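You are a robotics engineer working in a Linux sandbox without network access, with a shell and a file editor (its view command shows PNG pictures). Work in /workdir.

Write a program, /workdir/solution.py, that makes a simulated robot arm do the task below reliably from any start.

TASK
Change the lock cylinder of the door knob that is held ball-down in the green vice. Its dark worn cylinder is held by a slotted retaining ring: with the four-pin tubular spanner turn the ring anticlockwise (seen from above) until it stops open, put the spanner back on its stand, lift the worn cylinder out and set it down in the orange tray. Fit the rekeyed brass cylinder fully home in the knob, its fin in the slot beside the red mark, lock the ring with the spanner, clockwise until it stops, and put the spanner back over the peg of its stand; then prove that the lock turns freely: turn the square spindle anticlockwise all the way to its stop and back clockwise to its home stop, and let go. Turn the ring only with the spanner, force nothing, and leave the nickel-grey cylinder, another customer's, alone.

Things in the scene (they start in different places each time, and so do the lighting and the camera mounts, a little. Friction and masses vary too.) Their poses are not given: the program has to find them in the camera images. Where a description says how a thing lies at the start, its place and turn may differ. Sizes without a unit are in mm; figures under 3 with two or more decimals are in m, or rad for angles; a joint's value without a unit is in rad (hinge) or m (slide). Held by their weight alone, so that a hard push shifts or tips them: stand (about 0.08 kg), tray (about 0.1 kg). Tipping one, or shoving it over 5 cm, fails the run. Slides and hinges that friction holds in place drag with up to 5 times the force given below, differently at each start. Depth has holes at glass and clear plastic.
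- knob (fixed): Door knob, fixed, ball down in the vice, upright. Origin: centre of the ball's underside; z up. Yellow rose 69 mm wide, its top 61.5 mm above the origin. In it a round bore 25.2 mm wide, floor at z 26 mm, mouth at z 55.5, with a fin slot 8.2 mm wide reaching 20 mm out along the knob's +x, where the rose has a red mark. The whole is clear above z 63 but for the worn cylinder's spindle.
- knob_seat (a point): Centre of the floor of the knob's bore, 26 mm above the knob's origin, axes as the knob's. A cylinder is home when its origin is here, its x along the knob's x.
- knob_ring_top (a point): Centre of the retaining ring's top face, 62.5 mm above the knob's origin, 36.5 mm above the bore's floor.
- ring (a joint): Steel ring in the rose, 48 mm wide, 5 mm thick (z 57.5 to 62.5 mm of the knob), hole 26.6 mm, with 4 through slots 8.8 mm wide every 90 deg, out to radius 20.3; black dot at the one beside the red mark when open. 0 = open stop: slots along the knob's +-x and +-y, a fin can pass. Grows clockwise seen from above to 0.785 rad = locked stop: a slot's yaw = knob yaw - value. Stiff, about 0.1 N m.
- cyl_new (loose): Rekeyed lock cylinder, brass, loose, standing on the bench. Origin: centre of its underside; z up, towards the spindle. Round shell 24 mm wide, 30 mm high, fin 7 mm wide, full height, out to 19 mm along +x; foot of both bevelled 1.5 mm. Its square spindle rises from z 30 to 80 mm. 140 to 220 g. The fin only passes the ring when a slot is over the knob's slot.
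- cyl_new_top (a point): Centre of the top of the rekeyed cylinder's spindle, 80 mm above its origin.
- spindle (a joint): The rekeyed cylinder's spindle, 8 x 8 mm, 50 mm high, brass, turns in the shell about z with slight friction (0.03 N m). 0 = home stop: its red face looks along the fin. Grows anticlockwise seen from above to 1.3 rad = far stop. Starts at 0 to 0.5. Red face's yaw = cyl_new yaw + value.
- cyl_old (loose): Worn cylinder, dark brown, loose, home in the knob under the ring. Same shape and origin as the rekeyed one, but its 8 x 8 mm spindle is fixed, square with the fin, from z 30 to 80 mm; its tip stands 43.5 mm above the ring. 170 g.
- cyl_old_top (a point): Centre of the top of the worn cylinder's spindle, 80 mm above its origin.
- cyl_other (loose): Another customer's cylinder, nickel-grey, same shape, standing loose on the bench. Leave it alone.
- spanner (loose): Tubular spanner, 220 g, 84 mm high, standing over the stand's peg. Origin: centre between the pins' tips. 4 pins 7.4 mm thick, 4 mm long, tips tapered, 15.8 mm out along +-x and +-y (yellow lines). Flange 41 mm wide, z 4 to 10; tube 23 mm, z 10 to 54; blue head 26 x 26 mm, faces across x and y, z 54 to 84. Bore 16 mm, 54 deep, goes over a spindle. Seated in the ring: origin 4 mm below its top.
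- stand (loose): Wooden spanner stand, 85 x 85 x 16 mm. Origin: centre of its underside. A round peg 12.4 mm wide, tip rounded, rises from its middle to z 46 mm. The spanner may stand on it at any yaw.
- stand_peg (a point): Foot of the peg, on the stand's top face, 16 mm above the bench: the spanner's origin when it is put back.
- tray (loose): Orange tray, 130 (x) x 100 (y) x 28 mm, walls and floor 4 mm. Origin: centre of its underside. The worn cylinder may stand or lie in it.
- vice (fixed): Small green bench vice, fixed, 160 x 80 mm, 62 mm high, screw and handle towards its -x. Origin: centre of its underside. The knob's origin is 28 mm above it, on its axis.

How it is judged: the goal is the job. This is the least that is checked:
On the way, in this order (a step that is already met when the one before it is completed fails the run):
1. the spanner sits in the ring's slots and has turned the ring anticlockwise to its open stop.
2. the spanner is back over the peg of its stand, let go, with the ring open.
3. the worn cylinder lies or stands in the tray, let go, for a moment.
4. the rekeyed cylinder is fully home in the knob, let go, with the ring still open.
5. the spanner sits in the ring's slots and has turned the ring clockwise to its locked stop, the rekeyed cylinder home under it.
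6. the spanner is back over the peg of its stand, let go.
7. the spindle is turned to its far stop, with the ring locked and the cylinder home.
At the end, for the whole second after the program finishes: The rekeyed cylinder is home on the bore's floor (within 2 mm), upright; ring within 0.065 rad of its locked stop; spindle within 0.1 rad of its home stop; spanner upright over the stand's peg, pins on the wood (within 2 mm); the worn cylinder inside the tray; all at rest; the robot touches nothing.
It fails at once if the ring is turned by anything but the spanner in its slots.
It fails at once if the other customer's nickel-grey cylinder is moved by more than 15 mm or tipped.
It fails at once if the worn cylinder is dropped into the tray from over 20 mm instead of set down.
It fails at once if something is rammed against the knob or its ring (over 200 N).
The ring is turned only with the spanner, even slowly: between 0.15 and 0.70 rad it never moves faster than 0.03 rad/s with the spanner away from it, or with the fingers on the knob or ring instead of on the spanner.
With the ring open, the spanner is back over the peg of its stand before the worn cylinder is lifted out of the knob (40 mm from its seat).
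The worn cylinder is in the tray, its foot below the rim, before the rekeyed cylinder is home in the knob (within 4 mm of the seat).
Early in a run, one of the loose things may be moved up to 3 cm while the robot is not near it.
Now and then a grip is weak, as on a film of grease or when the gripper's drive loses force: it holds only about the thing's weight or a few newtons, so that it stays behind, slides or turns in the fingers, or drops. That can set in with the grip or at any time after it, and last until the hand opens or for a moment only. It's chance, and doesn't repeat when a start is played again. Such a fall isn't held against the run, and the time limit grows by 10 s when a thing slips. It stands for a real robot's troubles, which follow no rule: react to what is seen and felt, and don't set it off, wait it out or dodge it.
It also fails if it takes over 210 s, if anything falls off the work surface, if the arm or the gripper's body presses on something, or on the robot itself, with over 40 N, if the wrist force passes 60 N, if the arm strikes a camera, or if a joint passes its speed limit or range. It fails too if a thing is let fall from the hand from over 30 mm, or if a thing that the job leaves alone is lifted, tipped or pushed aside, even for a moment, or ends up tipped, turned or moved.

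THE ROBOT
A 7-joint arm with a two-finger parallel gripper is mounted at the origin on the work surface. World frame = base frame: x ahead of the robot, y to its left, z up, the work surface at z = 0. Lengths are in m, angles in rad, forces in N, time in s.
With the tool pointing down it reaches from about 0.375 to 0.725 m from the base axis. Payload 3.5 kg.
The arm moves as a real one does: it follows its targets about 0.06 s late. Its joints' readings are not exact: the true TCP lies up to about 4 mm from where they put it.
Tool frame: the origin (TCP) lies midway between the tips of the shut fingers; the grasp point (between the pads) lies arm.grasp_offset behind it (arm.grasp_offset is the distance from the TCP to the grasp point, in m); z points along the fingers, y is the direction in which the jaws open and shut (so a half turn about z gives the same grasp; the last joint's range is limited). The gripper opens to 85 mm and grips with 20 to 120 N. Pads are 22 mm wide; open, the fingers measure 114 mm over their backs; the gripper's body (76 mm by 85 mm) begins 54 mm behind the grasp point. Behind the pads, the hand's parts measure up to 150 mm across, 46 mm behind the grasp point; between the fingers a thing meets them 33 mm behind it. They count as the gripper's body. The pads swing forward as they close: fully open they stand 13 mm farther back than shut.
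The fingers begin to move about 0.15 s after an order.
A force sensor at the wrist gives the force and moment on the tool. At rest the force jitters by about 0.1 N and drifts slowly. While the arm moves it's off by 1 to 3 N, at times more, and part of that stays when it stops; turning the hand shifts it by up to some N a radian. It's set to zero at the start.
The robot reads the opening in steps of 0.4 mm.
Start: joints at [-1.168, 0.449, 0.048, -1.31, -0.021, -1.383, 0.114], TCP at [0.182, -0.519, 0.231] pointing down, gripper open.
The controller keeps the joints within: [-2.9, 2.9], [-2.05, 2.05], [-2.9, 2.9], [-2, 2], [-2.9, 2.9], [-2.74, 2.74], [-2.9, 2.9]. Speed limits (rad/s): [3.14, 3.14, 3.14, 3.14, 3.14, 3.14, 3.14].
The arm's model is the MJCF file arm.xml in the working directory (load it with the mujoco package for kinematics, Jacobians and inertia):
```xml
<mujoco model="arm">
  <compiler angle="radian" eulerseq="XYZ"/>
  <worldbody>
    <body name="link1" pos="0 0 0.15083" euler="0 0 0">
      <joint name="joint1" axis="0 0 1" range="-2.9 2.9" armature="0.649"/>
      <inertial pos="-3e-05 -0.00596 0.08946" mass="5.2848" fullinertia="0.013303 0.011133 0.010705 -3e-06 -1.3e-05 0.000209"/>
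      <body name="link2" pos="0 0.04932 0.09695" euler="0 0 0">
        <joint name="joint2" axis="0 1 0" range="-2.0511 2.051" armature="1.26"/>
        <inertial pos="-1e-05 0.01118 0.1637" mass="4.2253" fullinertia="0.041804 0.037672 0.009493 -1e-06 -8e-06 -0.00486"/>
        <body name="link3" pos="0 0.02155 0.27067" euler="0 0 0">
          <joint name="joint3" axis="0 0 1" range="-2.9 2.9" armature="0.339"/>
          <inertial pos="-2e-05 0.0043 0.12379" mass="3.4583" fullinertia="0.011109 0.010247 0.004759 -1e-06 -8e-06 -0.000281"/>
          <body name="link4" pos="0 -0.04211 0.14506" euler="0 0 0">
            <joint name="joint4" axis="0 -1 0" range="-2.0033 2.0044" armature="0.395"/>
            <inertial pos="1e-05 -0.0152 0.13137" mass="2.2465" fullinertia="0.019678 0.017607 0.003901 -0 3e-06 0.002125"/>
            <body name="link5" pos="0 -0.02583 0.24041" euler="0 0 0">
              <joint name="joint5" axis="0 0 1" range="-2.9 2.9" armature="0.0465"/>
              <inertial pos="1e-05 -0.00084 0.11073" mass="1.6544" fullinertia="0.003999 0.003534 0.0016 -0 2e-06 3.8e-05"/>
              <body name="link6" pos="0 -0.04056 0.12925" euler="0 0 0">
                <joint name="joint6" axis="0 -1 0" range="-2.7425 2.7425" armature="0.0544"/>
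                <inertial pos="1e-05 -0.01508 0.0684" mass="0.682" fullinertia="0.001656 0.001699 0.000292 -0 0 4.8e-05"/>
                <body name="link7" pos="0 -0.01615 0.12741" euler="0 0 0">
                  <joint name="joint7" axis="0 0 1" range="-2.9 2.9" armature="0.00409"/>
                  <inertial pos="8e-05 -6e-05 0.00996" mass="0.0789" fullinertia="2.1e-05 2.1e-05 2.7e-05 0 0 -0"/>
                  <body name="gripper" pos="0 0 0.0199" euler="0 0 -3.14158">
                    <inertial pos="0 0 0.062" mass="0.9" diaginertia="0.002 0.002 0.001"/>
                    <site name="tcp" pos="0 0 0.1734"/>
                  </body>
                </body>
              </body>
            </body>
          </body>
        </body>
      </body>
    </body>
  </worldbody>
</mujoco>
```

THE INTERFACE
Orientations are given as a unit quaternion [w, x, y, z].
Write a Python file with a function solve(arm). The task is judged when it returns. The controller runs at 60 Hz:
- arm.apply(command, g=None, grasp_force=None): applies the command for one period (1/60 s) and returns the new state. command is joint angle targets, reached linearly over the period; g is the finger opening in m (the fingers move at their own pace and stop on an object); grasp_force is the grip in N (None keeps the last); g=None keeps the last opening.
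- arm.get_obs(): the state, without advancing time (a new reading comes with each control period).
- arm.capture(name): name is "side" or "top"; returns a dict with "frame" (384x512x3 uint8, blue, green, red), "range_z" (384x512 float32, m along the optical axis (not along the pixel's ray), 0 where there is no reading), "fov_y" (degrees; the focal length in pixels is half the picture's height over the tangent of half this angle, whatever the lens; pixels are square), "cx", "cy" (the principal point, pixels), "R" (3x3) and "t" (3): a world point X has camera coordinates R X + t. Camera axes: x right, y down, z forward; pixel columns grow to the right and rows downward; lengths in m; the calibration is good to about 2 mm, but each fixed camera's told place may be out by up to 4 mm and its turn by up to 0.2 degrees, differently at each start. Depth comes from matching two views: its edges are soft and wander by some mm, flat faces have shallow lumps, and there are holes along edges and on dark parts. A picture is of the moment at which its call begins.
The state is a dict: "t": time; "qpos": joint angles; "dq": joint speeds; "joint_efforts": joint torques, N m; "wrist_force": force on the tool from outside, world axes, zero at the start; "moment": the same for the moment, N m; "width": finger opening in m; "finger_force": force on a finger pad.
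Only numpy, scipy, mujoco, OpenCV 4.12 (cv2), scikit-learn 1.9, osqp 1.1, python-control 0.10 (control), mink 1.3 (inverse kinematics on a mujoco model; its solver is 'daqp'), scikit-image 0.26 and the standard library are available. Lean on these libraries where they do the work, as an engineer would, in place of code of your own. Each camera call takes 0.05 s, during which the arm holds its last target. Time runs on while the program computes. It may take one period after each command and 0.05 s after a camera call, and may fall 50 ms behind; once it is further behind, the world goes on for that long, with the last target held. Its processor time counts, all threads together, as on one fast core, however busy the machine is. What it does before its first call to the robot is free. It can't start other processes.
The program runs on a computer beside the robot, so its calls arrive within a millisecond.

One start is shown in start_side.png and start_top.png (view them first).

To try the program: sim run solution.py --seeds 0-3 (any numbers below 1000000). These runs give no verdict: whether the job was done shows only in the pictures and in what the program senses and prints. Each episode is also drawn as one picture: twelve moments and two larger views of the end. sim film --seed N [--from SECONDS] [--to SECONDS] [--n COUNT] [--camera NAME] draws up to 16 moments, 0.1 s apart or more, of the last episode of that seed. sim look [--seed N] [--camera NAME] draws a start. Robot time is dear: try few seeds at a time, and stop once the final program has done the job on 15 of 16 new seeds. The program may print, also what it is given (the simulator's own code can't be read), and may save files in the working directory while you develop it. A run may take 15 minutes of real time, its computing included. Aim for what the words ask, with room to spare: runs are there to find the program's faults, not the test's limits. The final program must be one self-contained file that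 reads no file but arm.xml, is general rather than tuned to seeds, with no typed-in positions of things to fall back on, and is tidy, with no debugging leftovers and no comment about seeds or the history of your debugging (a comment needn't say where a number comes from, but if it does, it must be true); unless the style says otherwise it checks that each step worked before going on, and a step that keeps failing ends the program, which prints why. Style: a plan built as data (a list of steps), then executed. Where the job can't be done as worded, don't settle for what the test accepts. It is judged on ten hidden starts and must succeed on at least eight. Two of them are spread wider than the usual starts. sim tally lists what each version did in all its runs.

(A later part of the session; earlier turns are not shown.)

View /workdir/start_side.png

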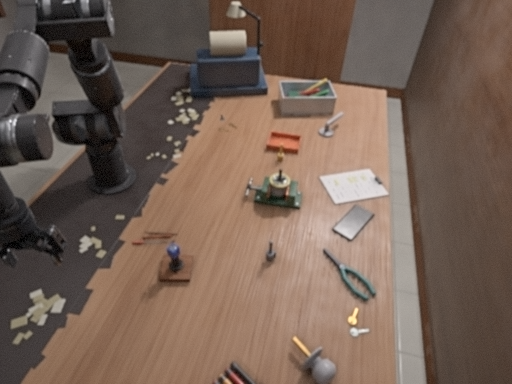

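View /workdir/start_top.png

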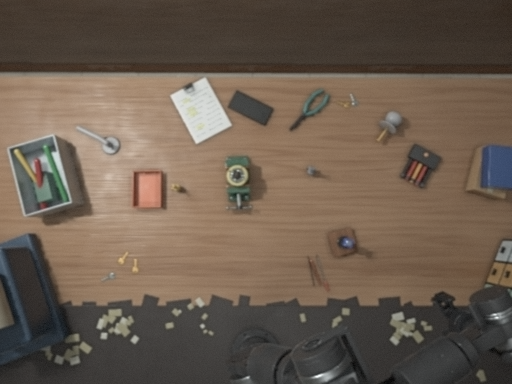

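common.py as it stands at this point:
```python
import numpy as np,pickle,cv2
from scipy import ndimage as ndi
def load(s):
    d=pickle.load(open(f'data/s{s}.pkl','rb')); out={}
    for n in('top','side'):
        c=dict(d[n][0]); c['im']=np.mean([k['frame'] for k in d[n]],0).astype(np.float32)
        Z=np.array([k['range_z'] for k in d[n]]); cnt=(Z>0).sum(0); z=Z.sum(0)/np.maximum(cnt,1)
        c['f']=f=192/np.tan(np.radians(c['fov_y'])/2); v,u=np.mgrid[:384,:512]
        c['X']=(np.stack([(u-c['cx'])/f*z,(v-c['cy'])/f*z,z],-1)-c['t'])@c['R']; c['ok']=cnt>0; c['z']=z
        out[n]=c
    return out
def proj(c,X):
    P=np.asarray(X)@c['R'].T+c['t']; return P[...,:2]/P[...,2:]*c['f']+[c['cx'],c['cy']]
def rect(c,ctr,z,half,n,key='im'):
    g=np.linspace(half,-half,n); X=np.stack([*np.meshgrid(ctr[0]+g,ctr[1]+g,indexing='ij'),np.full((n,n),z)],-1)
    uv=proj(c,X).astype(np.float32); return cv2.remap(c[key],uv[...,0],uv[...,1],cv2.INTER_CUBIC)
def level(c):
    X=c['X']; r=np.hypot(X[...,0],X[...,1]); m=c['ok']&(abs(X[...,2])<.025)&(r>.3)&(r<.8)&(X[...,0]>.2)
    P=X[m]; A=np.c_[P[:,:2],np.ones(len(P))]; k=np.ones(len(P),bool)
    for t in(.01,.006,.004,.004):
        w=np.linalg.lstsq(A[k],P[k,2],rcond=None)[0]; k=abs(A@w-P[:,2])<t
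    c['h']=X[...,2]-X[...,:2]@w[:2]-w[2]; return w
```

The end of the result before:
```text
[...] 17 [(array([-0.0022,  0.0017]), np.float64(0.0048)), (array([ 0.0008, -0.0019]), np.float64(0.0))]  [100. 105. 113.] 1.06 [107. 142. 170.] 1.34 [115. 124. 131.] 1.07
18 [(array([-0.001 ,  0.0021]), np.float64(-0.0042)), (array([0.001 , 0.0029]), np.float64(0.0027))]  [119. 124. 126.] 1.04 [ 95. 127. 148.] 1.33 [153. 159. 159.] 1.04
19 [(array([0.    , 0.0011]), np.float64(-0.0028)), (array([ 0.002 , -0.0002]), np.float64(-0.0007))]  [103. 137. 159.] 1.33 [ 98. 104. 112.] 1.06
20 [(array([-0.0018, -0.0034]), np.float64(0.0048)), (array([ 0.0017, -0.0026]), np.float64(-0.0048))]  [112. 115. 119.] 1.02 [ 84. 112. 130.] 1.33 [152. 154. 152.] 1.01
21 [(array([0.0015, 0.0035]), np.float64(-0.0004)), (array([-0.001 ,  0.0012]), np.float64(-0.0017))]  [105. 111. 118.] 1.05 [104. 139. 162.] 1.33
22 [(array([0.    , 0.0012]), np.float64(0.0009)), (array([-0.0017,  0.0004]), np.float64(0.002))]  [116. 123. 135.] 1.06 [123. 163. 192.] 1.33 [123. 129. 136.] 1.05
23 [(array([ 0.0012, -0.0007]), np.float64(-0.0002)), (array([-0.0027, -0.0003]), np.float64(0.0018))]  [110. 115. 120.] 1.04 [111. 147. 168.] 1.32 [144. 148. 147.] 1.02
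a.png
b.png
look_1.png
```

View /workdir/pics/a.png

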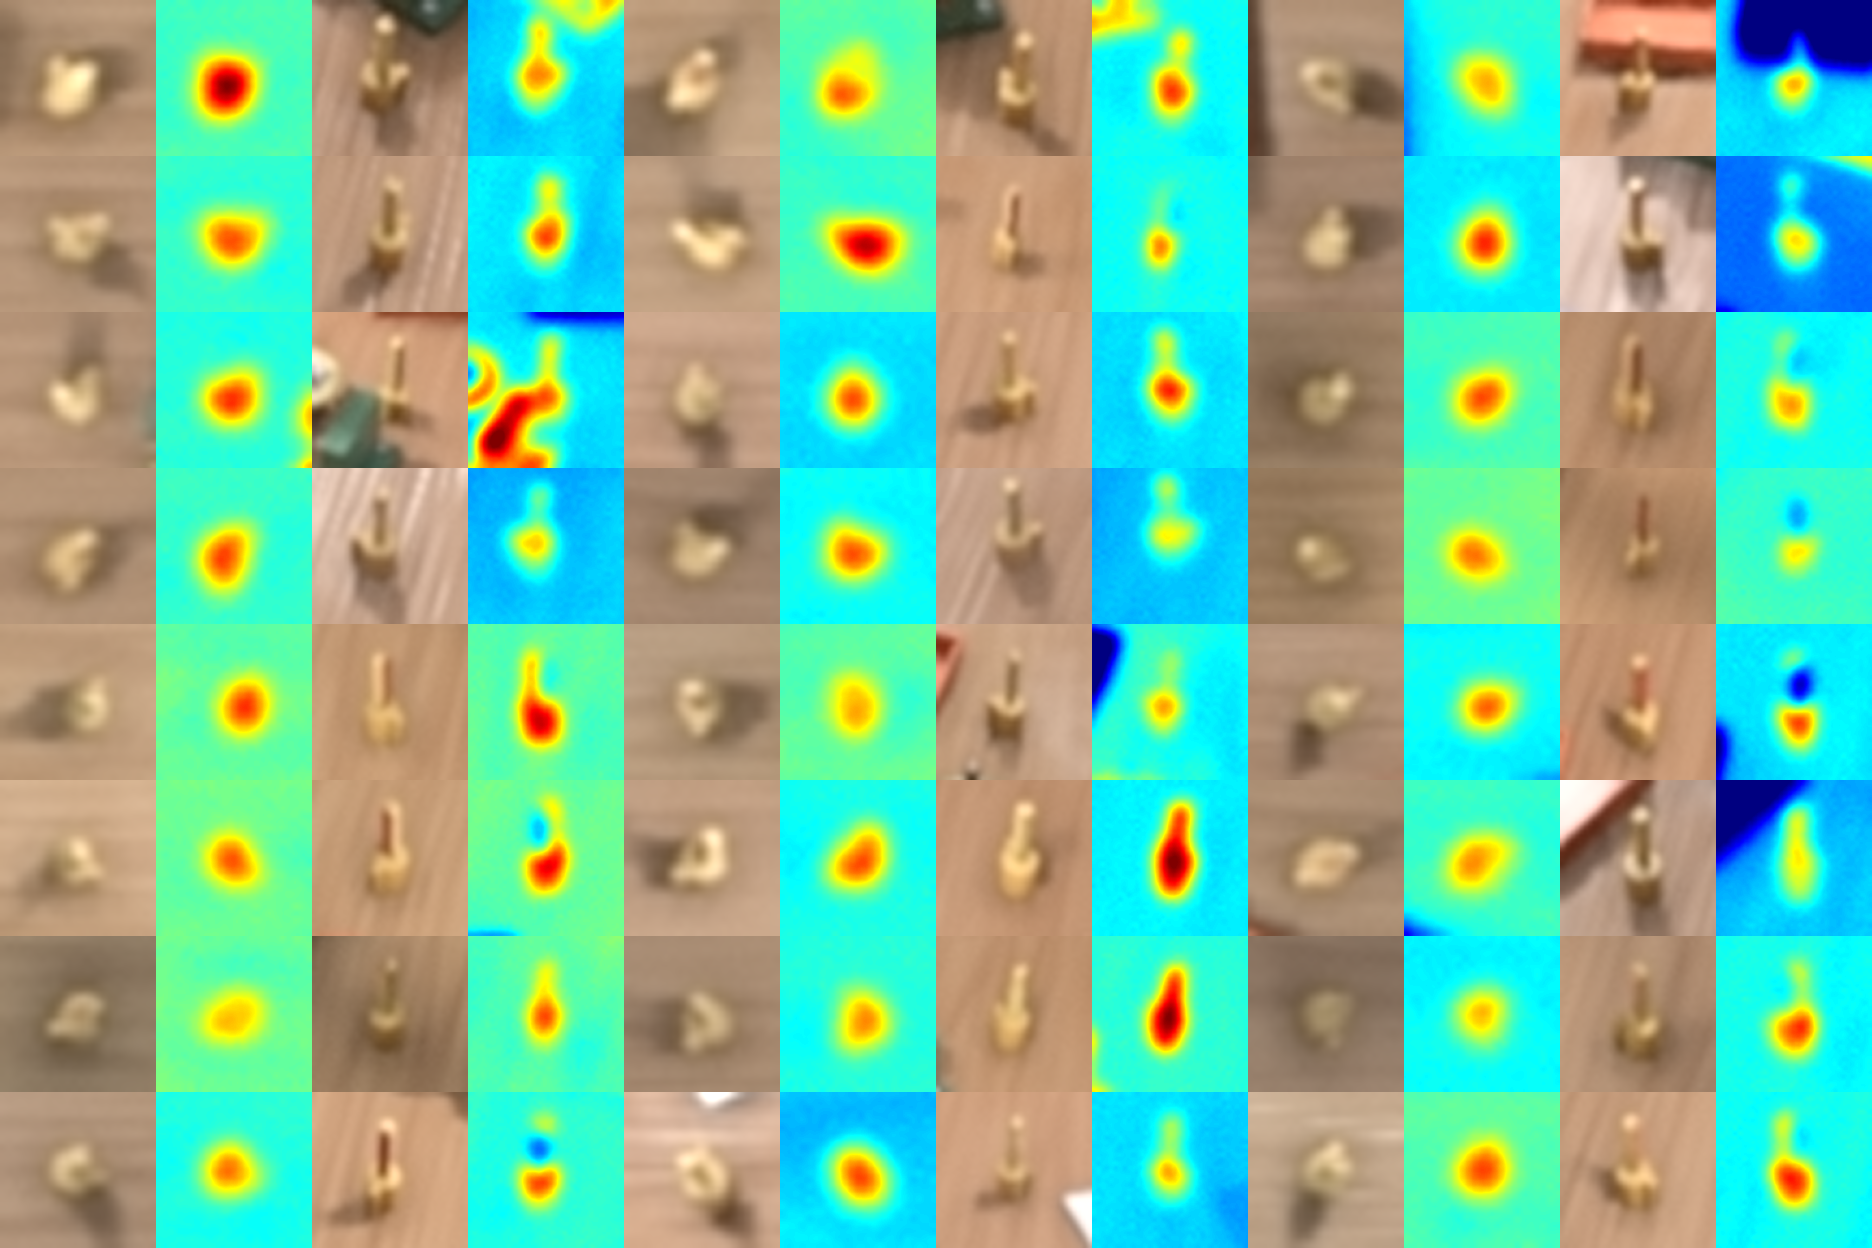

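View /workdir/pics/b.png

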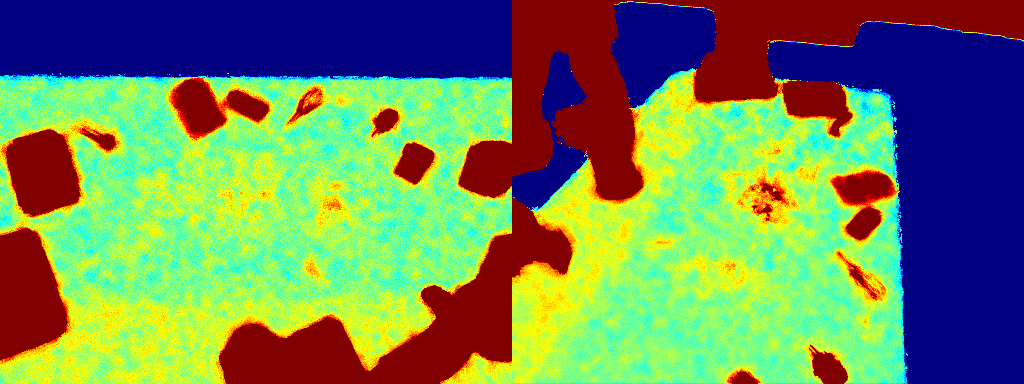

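```bash
cd /workdir; cat > exp1.py <<'E'
import numpy as np, mujoco, mink, cv2, pickle
from scipy import ndimage as ndi
from scipy.spatial.transform import Rotation as Rot
DT=1/60
class View:
    def __init__(s,arm,name,n=4):
        cs=[arm.capture(name) for _ in range(n)]; c=cs[0]
        s.im=np.mean([k['frame'] for k in cs],0,dtype=np.float32)
        Z=np.array([k['range_z'] for k in cs]); cnt=(Z>0).sum(0); z=Z.sum(0)/np.maximum(cnt,1); s.ok=cnt>0
        s.f=192/np.tan(np.radians(c['fov_y'])/2); v,u=np.mgrid[:384,:512]; s.c=np.array([c['cx'],c['cy']])
        s.R=c['R']; s.o=-c['R'].T@c['t']
        s.ray=np.stack([(u-c['cx'])/s.f,(v-c['cy'])/s.f,np.ones_like(z)],-1)@s.R
        X=s.o+s.ray*z[...,None]; r=np.hypot(X[...,0],X[...,1]); s.zone=s.ok&(r>.3)&(r<.8)&(X[...,0]>.25)
        P=X[s.zone&(abs(X[...,2])<.025)][::5]; A=np.c_[P[:,:2],np.ones(len(P))]; k=np.ones(len(P),bool)
        for t in(.01,.006,.004,.004):
            w=np.linalg.lstsq(A[k],P[k,2],rcond=None)[0]; k=abs(A@w-P[:,2])<t
        s.h=X[...,2]-X[...,:2]@w[:2]-w[2]; s.X=X
    def at(s,m,z):
        r=s.ray[m].mean(0); return (s.o+r*(z-s.o[2])/r[2])[:2]
    def samp(s,X):
        P=(X-s.o)@s.R.T; uv=(P[...,:2]/P[...,2:]*s.f+s.c).astype(np.float32); return cv2.remap(s.im,uv[...,0],uv[...,1],cv2.INTER_CUBIC)
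def find(v):
    l,n=ndi.label(v.zone&(v.h>.012)); o={}
    for i in range(1,n+1):
        m=l==i; N=m.sum(); H=v.h[m].max()
        if N>800 and .085<H<.15: o['knob']=v.at(m&(v.h>.075),.0895)
        elif 150<N<800 and .085<H<.12: o['span']=v.at(m&(v.h>.07),.09)
        elif 20<N<130 and H>.035:
            col=v.im[m&(v.h>.025)].mean(0)
            if col[1]/col[0]>1.2:o['new']=v.at(m,.027)
    a,r=np.meshgrid(np.linspace(0,2*np.pi,72,endpoint=False),[.015,.017,.019])
    g=v.samp(np.stack([o['knob'][0]+r*np.cos(a),o['knob'][1]+r*np.sin(a),0*a+.09],-1)).mean(-1)
    o['slot']=np.angle(-(g*np.exp(4j*a)).sum())/4
    return o
class Rb:
    def __init__(s,arm):
        s.m=mujoco.MjModel.from_xml_path('arm.xml'); s.cfg=mink.Configuration(s.m); s.d=mujoco.MjData(s.m)
        s.task=mink.FrameTask('tcp','site',1.,.5); s.post=mink.PostureTask(s.m,[0,0,.1,0,0,0,0],gain=.03); s.post.set_target(np.zeros(7))
        s.arm=arm; s.o=arm.get_obs(); s.cfg.update(s.o['qpos']); s.p=s.fk(); R=s.d.site_xmat[0]; s.yaw=np.arctan2(R[3],R[0]); s.g=.085; s.gf=20; s.log=[]; s.marks=[]
    def fk(s):
        s.d.qpos[:]=s.o['qpos']; mujoco.mj_kinematics(s.m,s.d); return s.d.site_xpos[0].copy()
    def step(s,n=1):
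      for _ in range(n):
        s.task.set_target(mink.SE3.from_rotation_and_translation(mink.SO3.from_rpy_radians(np.pi,0,s.yaw),s.p))
        for _ in range(2): s.cfg.integrate_inplace(mink.solve_ik(s.cfg,[s.task,s.post],DT,'daqp',damping=1e-6),DT)
        s.o=o=s.arm.apply(s.cfg.q,s.g,s.gf); x=s.fk(); R=s.d.site_xmat[0]
        s.log.append(np.r_[o['t'],s.p,s.yaw,x,np.arctan2(R[3],R[0]),o['wrist_force'],o['moment'],o['width'],o['finger_force'],s.g])
    def move(s,p,yaw,T):
        p0,y0=s.p.copy(),s.yaw
        for u in np.linspace(0,1,int(T*60)+1)[1:]:
            k=u**3*(10-15*u+6*u*u); s.p=p0+k*(np.array(p)-p0); s.yaw=y0+k*(yaw-y0); s.step()
    def push(s,d,v,F,L):
        f0=s.f0; d=np.array(d,float)
        for _ in range(int(L/v*60)):
            s.p=s.p+d*v*DT; s.step()
            if -(s.o['wrist_force']-f0)@d>F: break
        s.step(20)
def solve(arm):
    r=Rb(arm); o=find(View(arm,'top')); print(o); caps=[]
    try:
        k=o['knob']; y=(o['slot']+np.pi/2)%(np.pi/2)-np.pi/4
        r.g=.04; r.move([.45,-.3,.2],-.5,1.2); r.move([*k,.16],y,1.5); r.move([*k,.105],y,1); r.step(30); r.f0=r.o['wrist_force']
        for yy in (y,y+np.pi/2):
            r.move(r.p,yy,1.2); r.step(20); r.f0=r.o['wrist_force']; j=np.array([np.sin(yy),-np.cos(yy),0])
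            for i in range(170):
                r.g=max(0,r.g-.02*DT); f=(r.o['wrist_force']-r.f0)@j
                r.p=r.p+j*np.clip(f*.001,-.015,.015)*DT; r.step()
            print(r.o['t'],r.p,r.fk(),r.o['width']); p=r.p.copy()
            r.push(j,.003,6,.006); r.push(-j,.003,6,.012); r.move(p,yy,.5); r.g=.04; r.step(40)
        k2=r.p[:2].copy(); off=k2-k
        r.move([*k2,.145],y,1.2); r.g=0; r.step(50); r.f0=r.o['wrist_force']; r.push([0,0,-1],.008,3,.02); print('top',r.fk())
        r.move([*k2,.17],y,.7); r.g=.06; s=o['span']+off
        r.move([*s,.17],0,1.8); r.move([*s,.075],0,1.2)
        for yy in(0,np.pi/2,np.pi/2-.3,np.pi/2-.9):
            r.move(r.p,yy,1.2); r.g=0; r.step(60); print('span',r.o['t'],r.o['width']); r.gf=60; r.step(30); print(r.o['width']); r.gf=20; r.g=.06; r.step(40)
        r.move([*s,.16],0,1.2); s=o['new']+off; r.g=.04; r.move([*s,.16],0,1.8); r.move([*s,.048],0,1.2)
        for yy in(0,np.pi/2,np.pi/2-.5):
            r.g=.04; r.step(30);r.move(r.p,yy,1.2); r.g=0; r.step(60); print('new',r.o['t'],r.o['width'])
        r.gf=50; r.move([*s,.063],-2.5,3); r.step(10)
        for yy in np.linspace(-2.5,2.5,21):
            r.move(r.p,yy,.25); r.step(6); caps.append((yy,r.fk(),arm.capture('side')))
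        r.move([*s,.049],r.yaw,1); r.g=.04; r.step(30)
    finally: pickle.dump((np.array(r.log),caps),open('data/exp1.pkl','wb'))
E
sim run exp1.py --seeds 0; cat > pl.py <<'E'
import numpy as np,pickle,sys
import matplotlib; matplotlib.use('Agg'); import matplotlib.pyplot as plt
L=pickle.load(open(sys.argv[1],'rb'))[0]; a,b=map(float,sys.argv[2:4]); L=L[(L[:,0]>a)&(L[:,0]<b)]; t=L[:,0]
fig,ax=plt.subplots(7,1,figsize=(18,15),sharex=True)
ax[0].plot(t,1e3*(L[:,5:8]-L[:,1:4])); ax[0].set_ylim(-2,2); ax[0].set_ylabel('track mm')
c=np.median(L[:,5:7],0); ax[1].plot(t,1e3*(L[:,5:7]-c)); ax[1].set_ylim(-6,6); ax[1].set_ylabel('xy')
ax[2].plot(t,1e3*L[:,7]); ax[2].set_ylabel('z'); ax[3].plot(t,L[:,4]); ax[3].set_ylabel('yaw')
ax[4].plot(t,L[:,9:12]); ax[4].set_ylabel('F'); ax[5].plot(t,L[:,12:15]*[.2,.2,1]); ax[5].set_ylabel('M (xy/5)')
ax[6].plot(t,1e3*L[:,15],t,L[:,16],t,1e3*L[:,17])
for x in ax:x.grid()
plt.tight_layout(); plt.savefig('pics/p.png',dpi=90)
E
python3 pl.py data/exp1.pkl 0 30
```

View /workdir/pics/p.png

```text
seed 0: ran (71.58 s)
  peaks (forces smoothed over 0.04 s; joint_speed as a share of its limit): {'wrist_N': 12.32, 'joint_speed': 0.88}
  printed:
    {'knob': array([ 0.64568534, -0.08032416]), 'new': array([ 0.67619699, -0.21027537]), 'span': array([ 0.48104405, -0.2888182 ]), 'slot': np.float64(0.15779343644761037)}
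    8.7667 [ 0.64567469 -0.08033883  0.105     ] [ 0.6454998  -0.08033681  0.10471522] 0.007766
    18.3167 [ 0.64359775 -0.07883212  0.105     ] [ 0.64398626 -0.07927796  0.10522062] 0.007413
    top [ 0.64361428 -0.07886366  0.13422641]
    span 33.65 0.025769
    0.025063000000000002
    span 37.0167 0.025416
    0.025063000000000002
    span 40.3833 0.031064
    0.029299000000000002
    span 43.75 0.034947
    0.033182
    new 51.8167 0.009884
    new 54.5167 0.009884
    new 57.2167 0.009178
seed 0 drawn, picture: /workdir/pics/film_25_0.png
1 run
```

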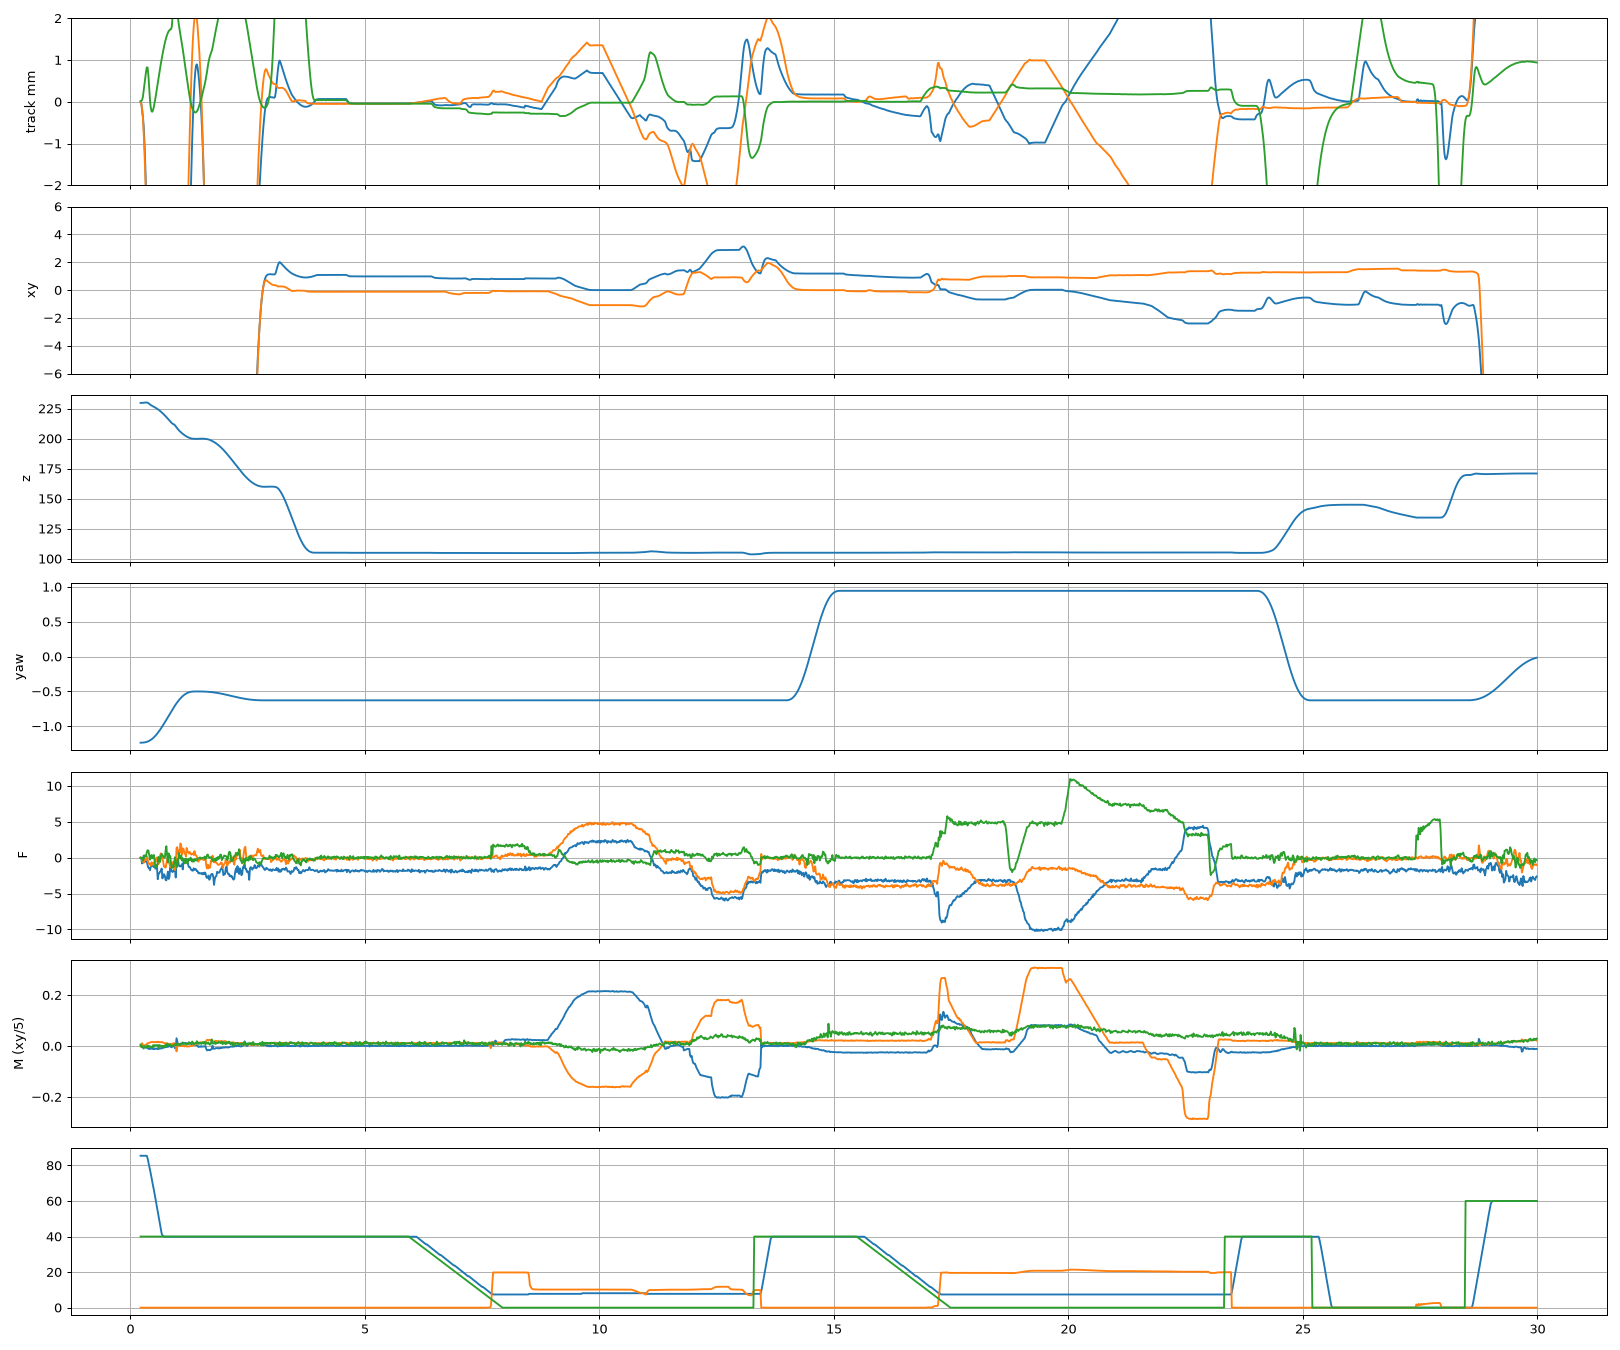

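```bash
cd /workdir; python3 pl.py data/exp1.pkl 30 72; cat > v5.py <<'E'
from common import *
L,caps=pickle.load(open('data/exp1.pkl','rb')); T=[]
for y,p,c in caps:
    c['f']=192/np.tan(np.radians(c['fov_y'])/2); q=caps[0][1]-[0,0,.03]; u,v=proj(c,q).round().astype(int); w=16; z0=(c['R']@q+c['t'])[2]
    a=cv2.resize(c['frame'][v-w:v+w,u-w:u+w],(224,224),interpolation=cv2.INTER_CUBIC)
    z=cv2.resize(c['range_z'][v-w:v+w,u-w:u+w],(224,224),interpolation=cv2.INTER_NEAREST)
    T.append(np.vstack([a,cv2.applyColorMap(np.clip((z-z0)*1800+90,0,255).astype(np.uint8),cv2.COLORMAP_JET)]))
cv2.imwrite('pics/a.png',np.vstack([np.hstack(T[i:i+7]) for i in range(0,21,7)]))
E
python3 v5.py
```

View /workdir/pics/p.png

View /workdir/pics/a.png

View /workdir/pics/film_25_0.png

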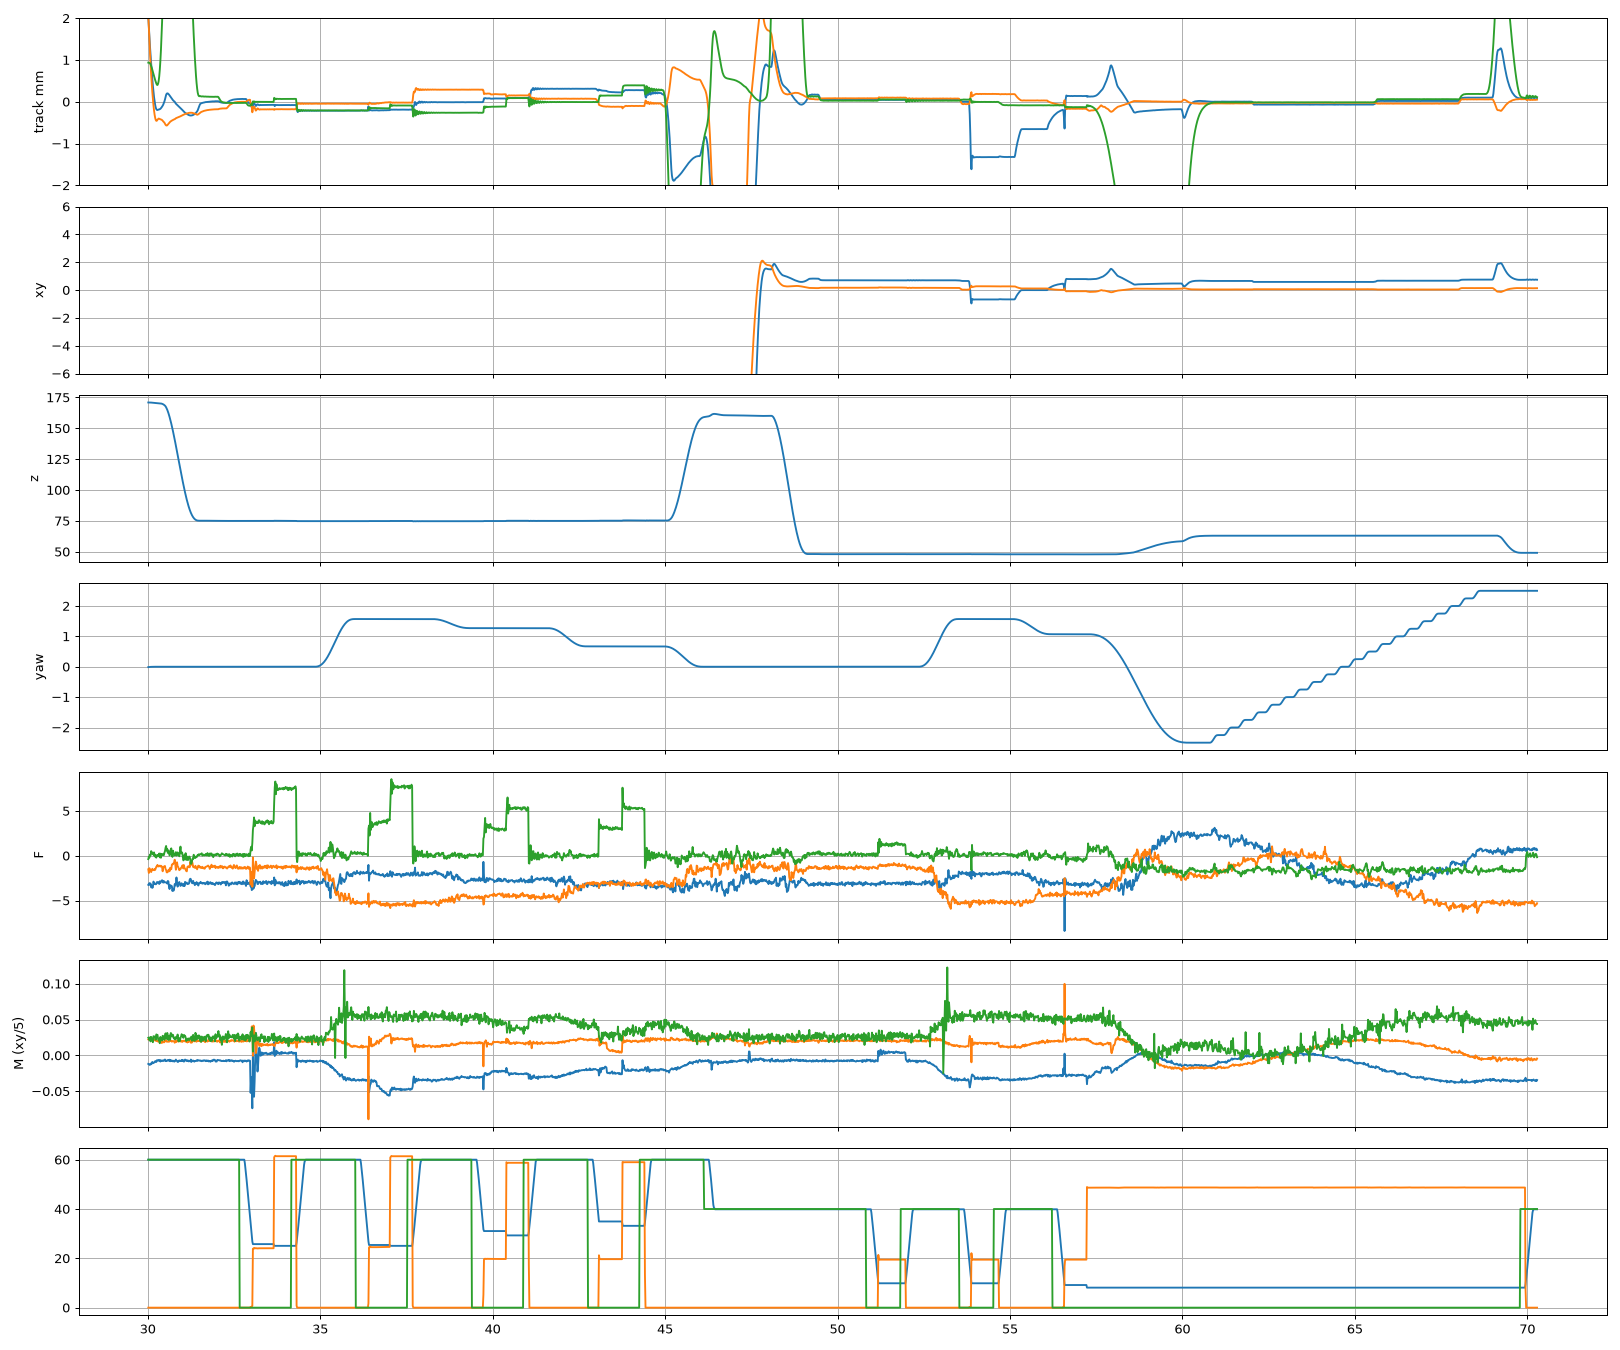

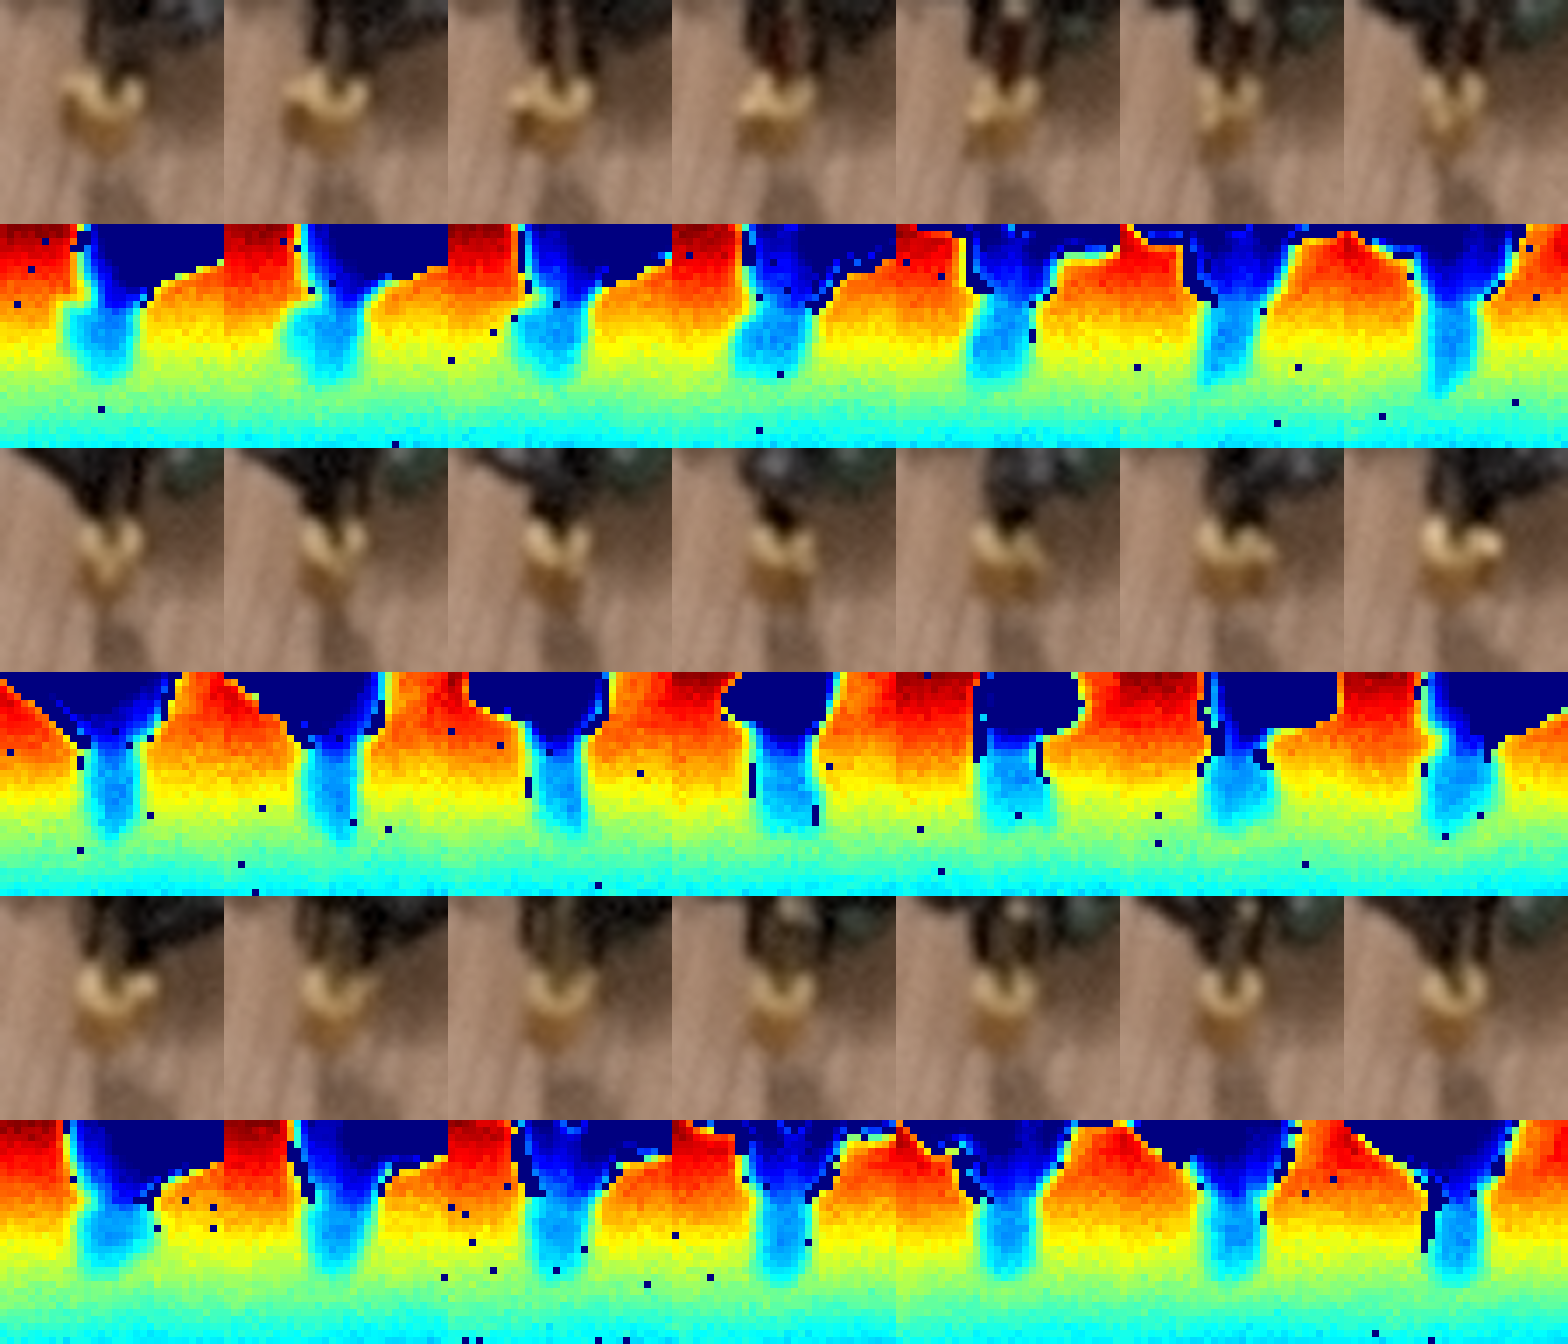

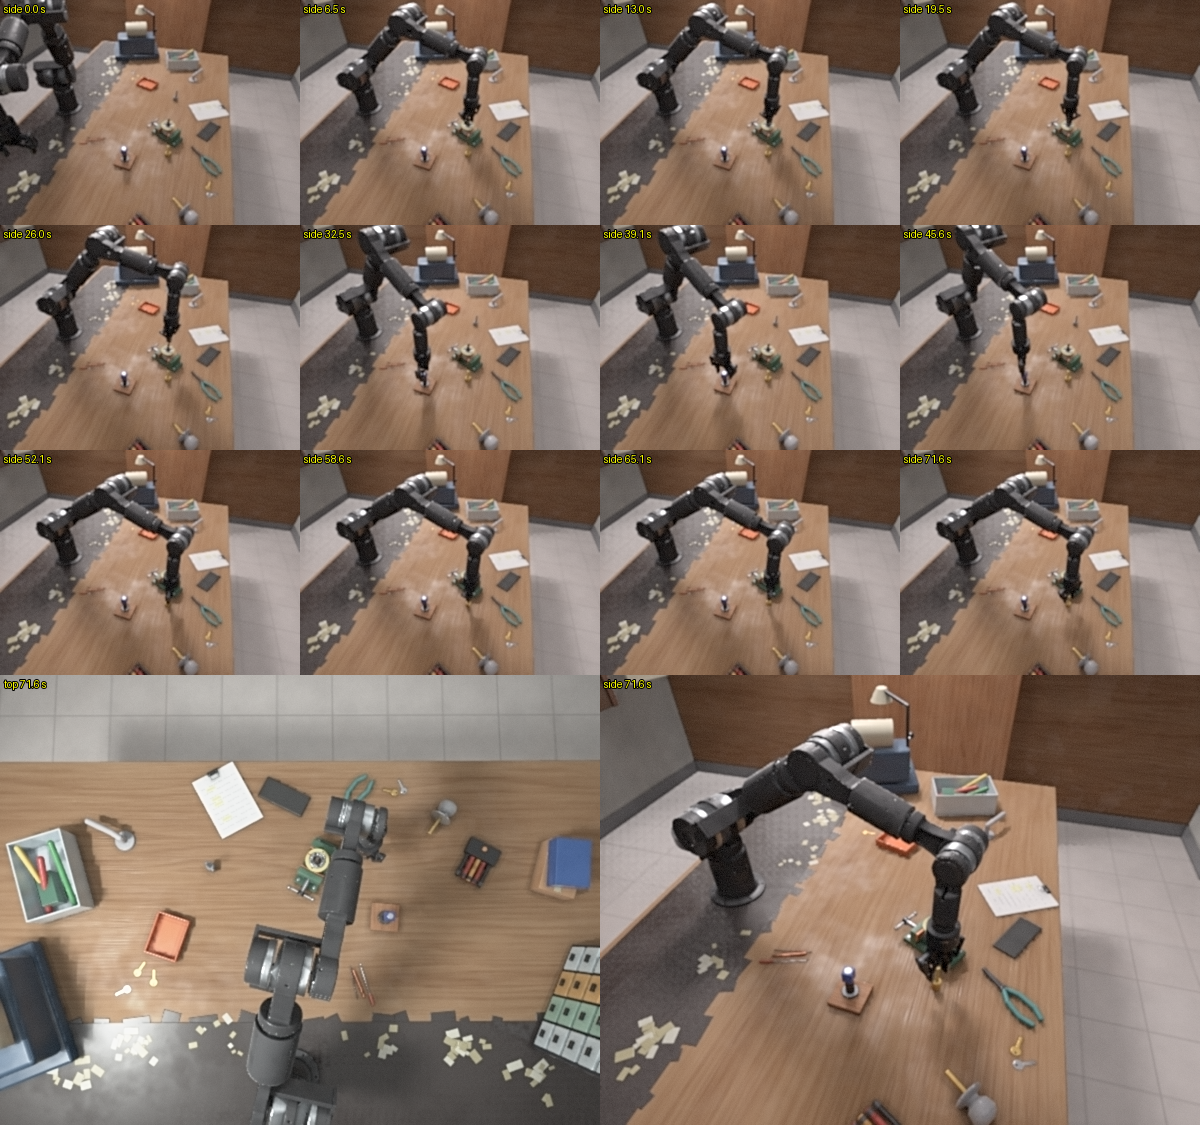

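```bash
cd /workdir; python3 - <<'E'
s=open('exp1.py').read(); s=s[:s.index('def solve')].replace("o['finger_force'],s.g]","o['finger_force'],s.g,s.cfg.q,o['qpos'],o['joint_efforts']]")
s+='''
def solve(arm):
    r=Rb(arm); r.move([.45,-.35,.22],-.5,1.5); r.step(60)
    for d in np.eye(3)[[2,1]]:
        for v,T in((.003,2),(.015,1)):
            for sg in(-1,1):
                for i in range(int(T*60)): r.p=r.p+sg*d*v*DT; r.step()
                r.step(45)
    for d in np.eye(3): r.p=r.p+.001*d; r.step(60)
    pickle.dump((np.array(r.log),0),open('data/exp2.pkl','wb'))
'''
open('exp2.py','w').write(s)
E
sim run exp2.py --seeds 0; cat > pj.py <<'E'
import numpy as np,pickle,sys
import matplotlib; matplotlib.use('Agg'); import matplotlib.pyplot as plt
L=pickle.load(open('data/exp2.pkl','rb'))[0]; L=L[L[:,0]>1.5]; t=L[:,0]
fig,ax=plt.subplots(5,2,figsize=(20,15),sharex=True)
for i,j in enumerate([0,1,3,5]):
    q0=L[0,18+j]; ax[i,0].plot(t,1e3*(L[:,18+j]-q0),t,1e3*(L[:,25+j]-q0)); ax[i,1].plot(t,1e3*(L[:,18+j]-L[:,25+j]),t,L[:,32+j]-L[:,32+j].mean())
ax[4,0].plot(t,1e3*(L[:,5:8]-L[:,1:4])); ax[4,1].plot(t,L[:,9:12])
for x in ax.flat:x.grid()
plt.tight_layout(); plt.savefig('pics/p.png',dpi=90)
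E
python3 pj.py
```

View /workdir/pics/p.png

```text
seed 0: ran (24.8 s)
  peaks (forces smoothed over 0.04 s; joint_speed as a share of its limit): {'wrist_N': 1.04, 'joint_speed': 0.24}
seed 0 drawn, picture: /workdir/pics/film_26_0.png
1 run
```

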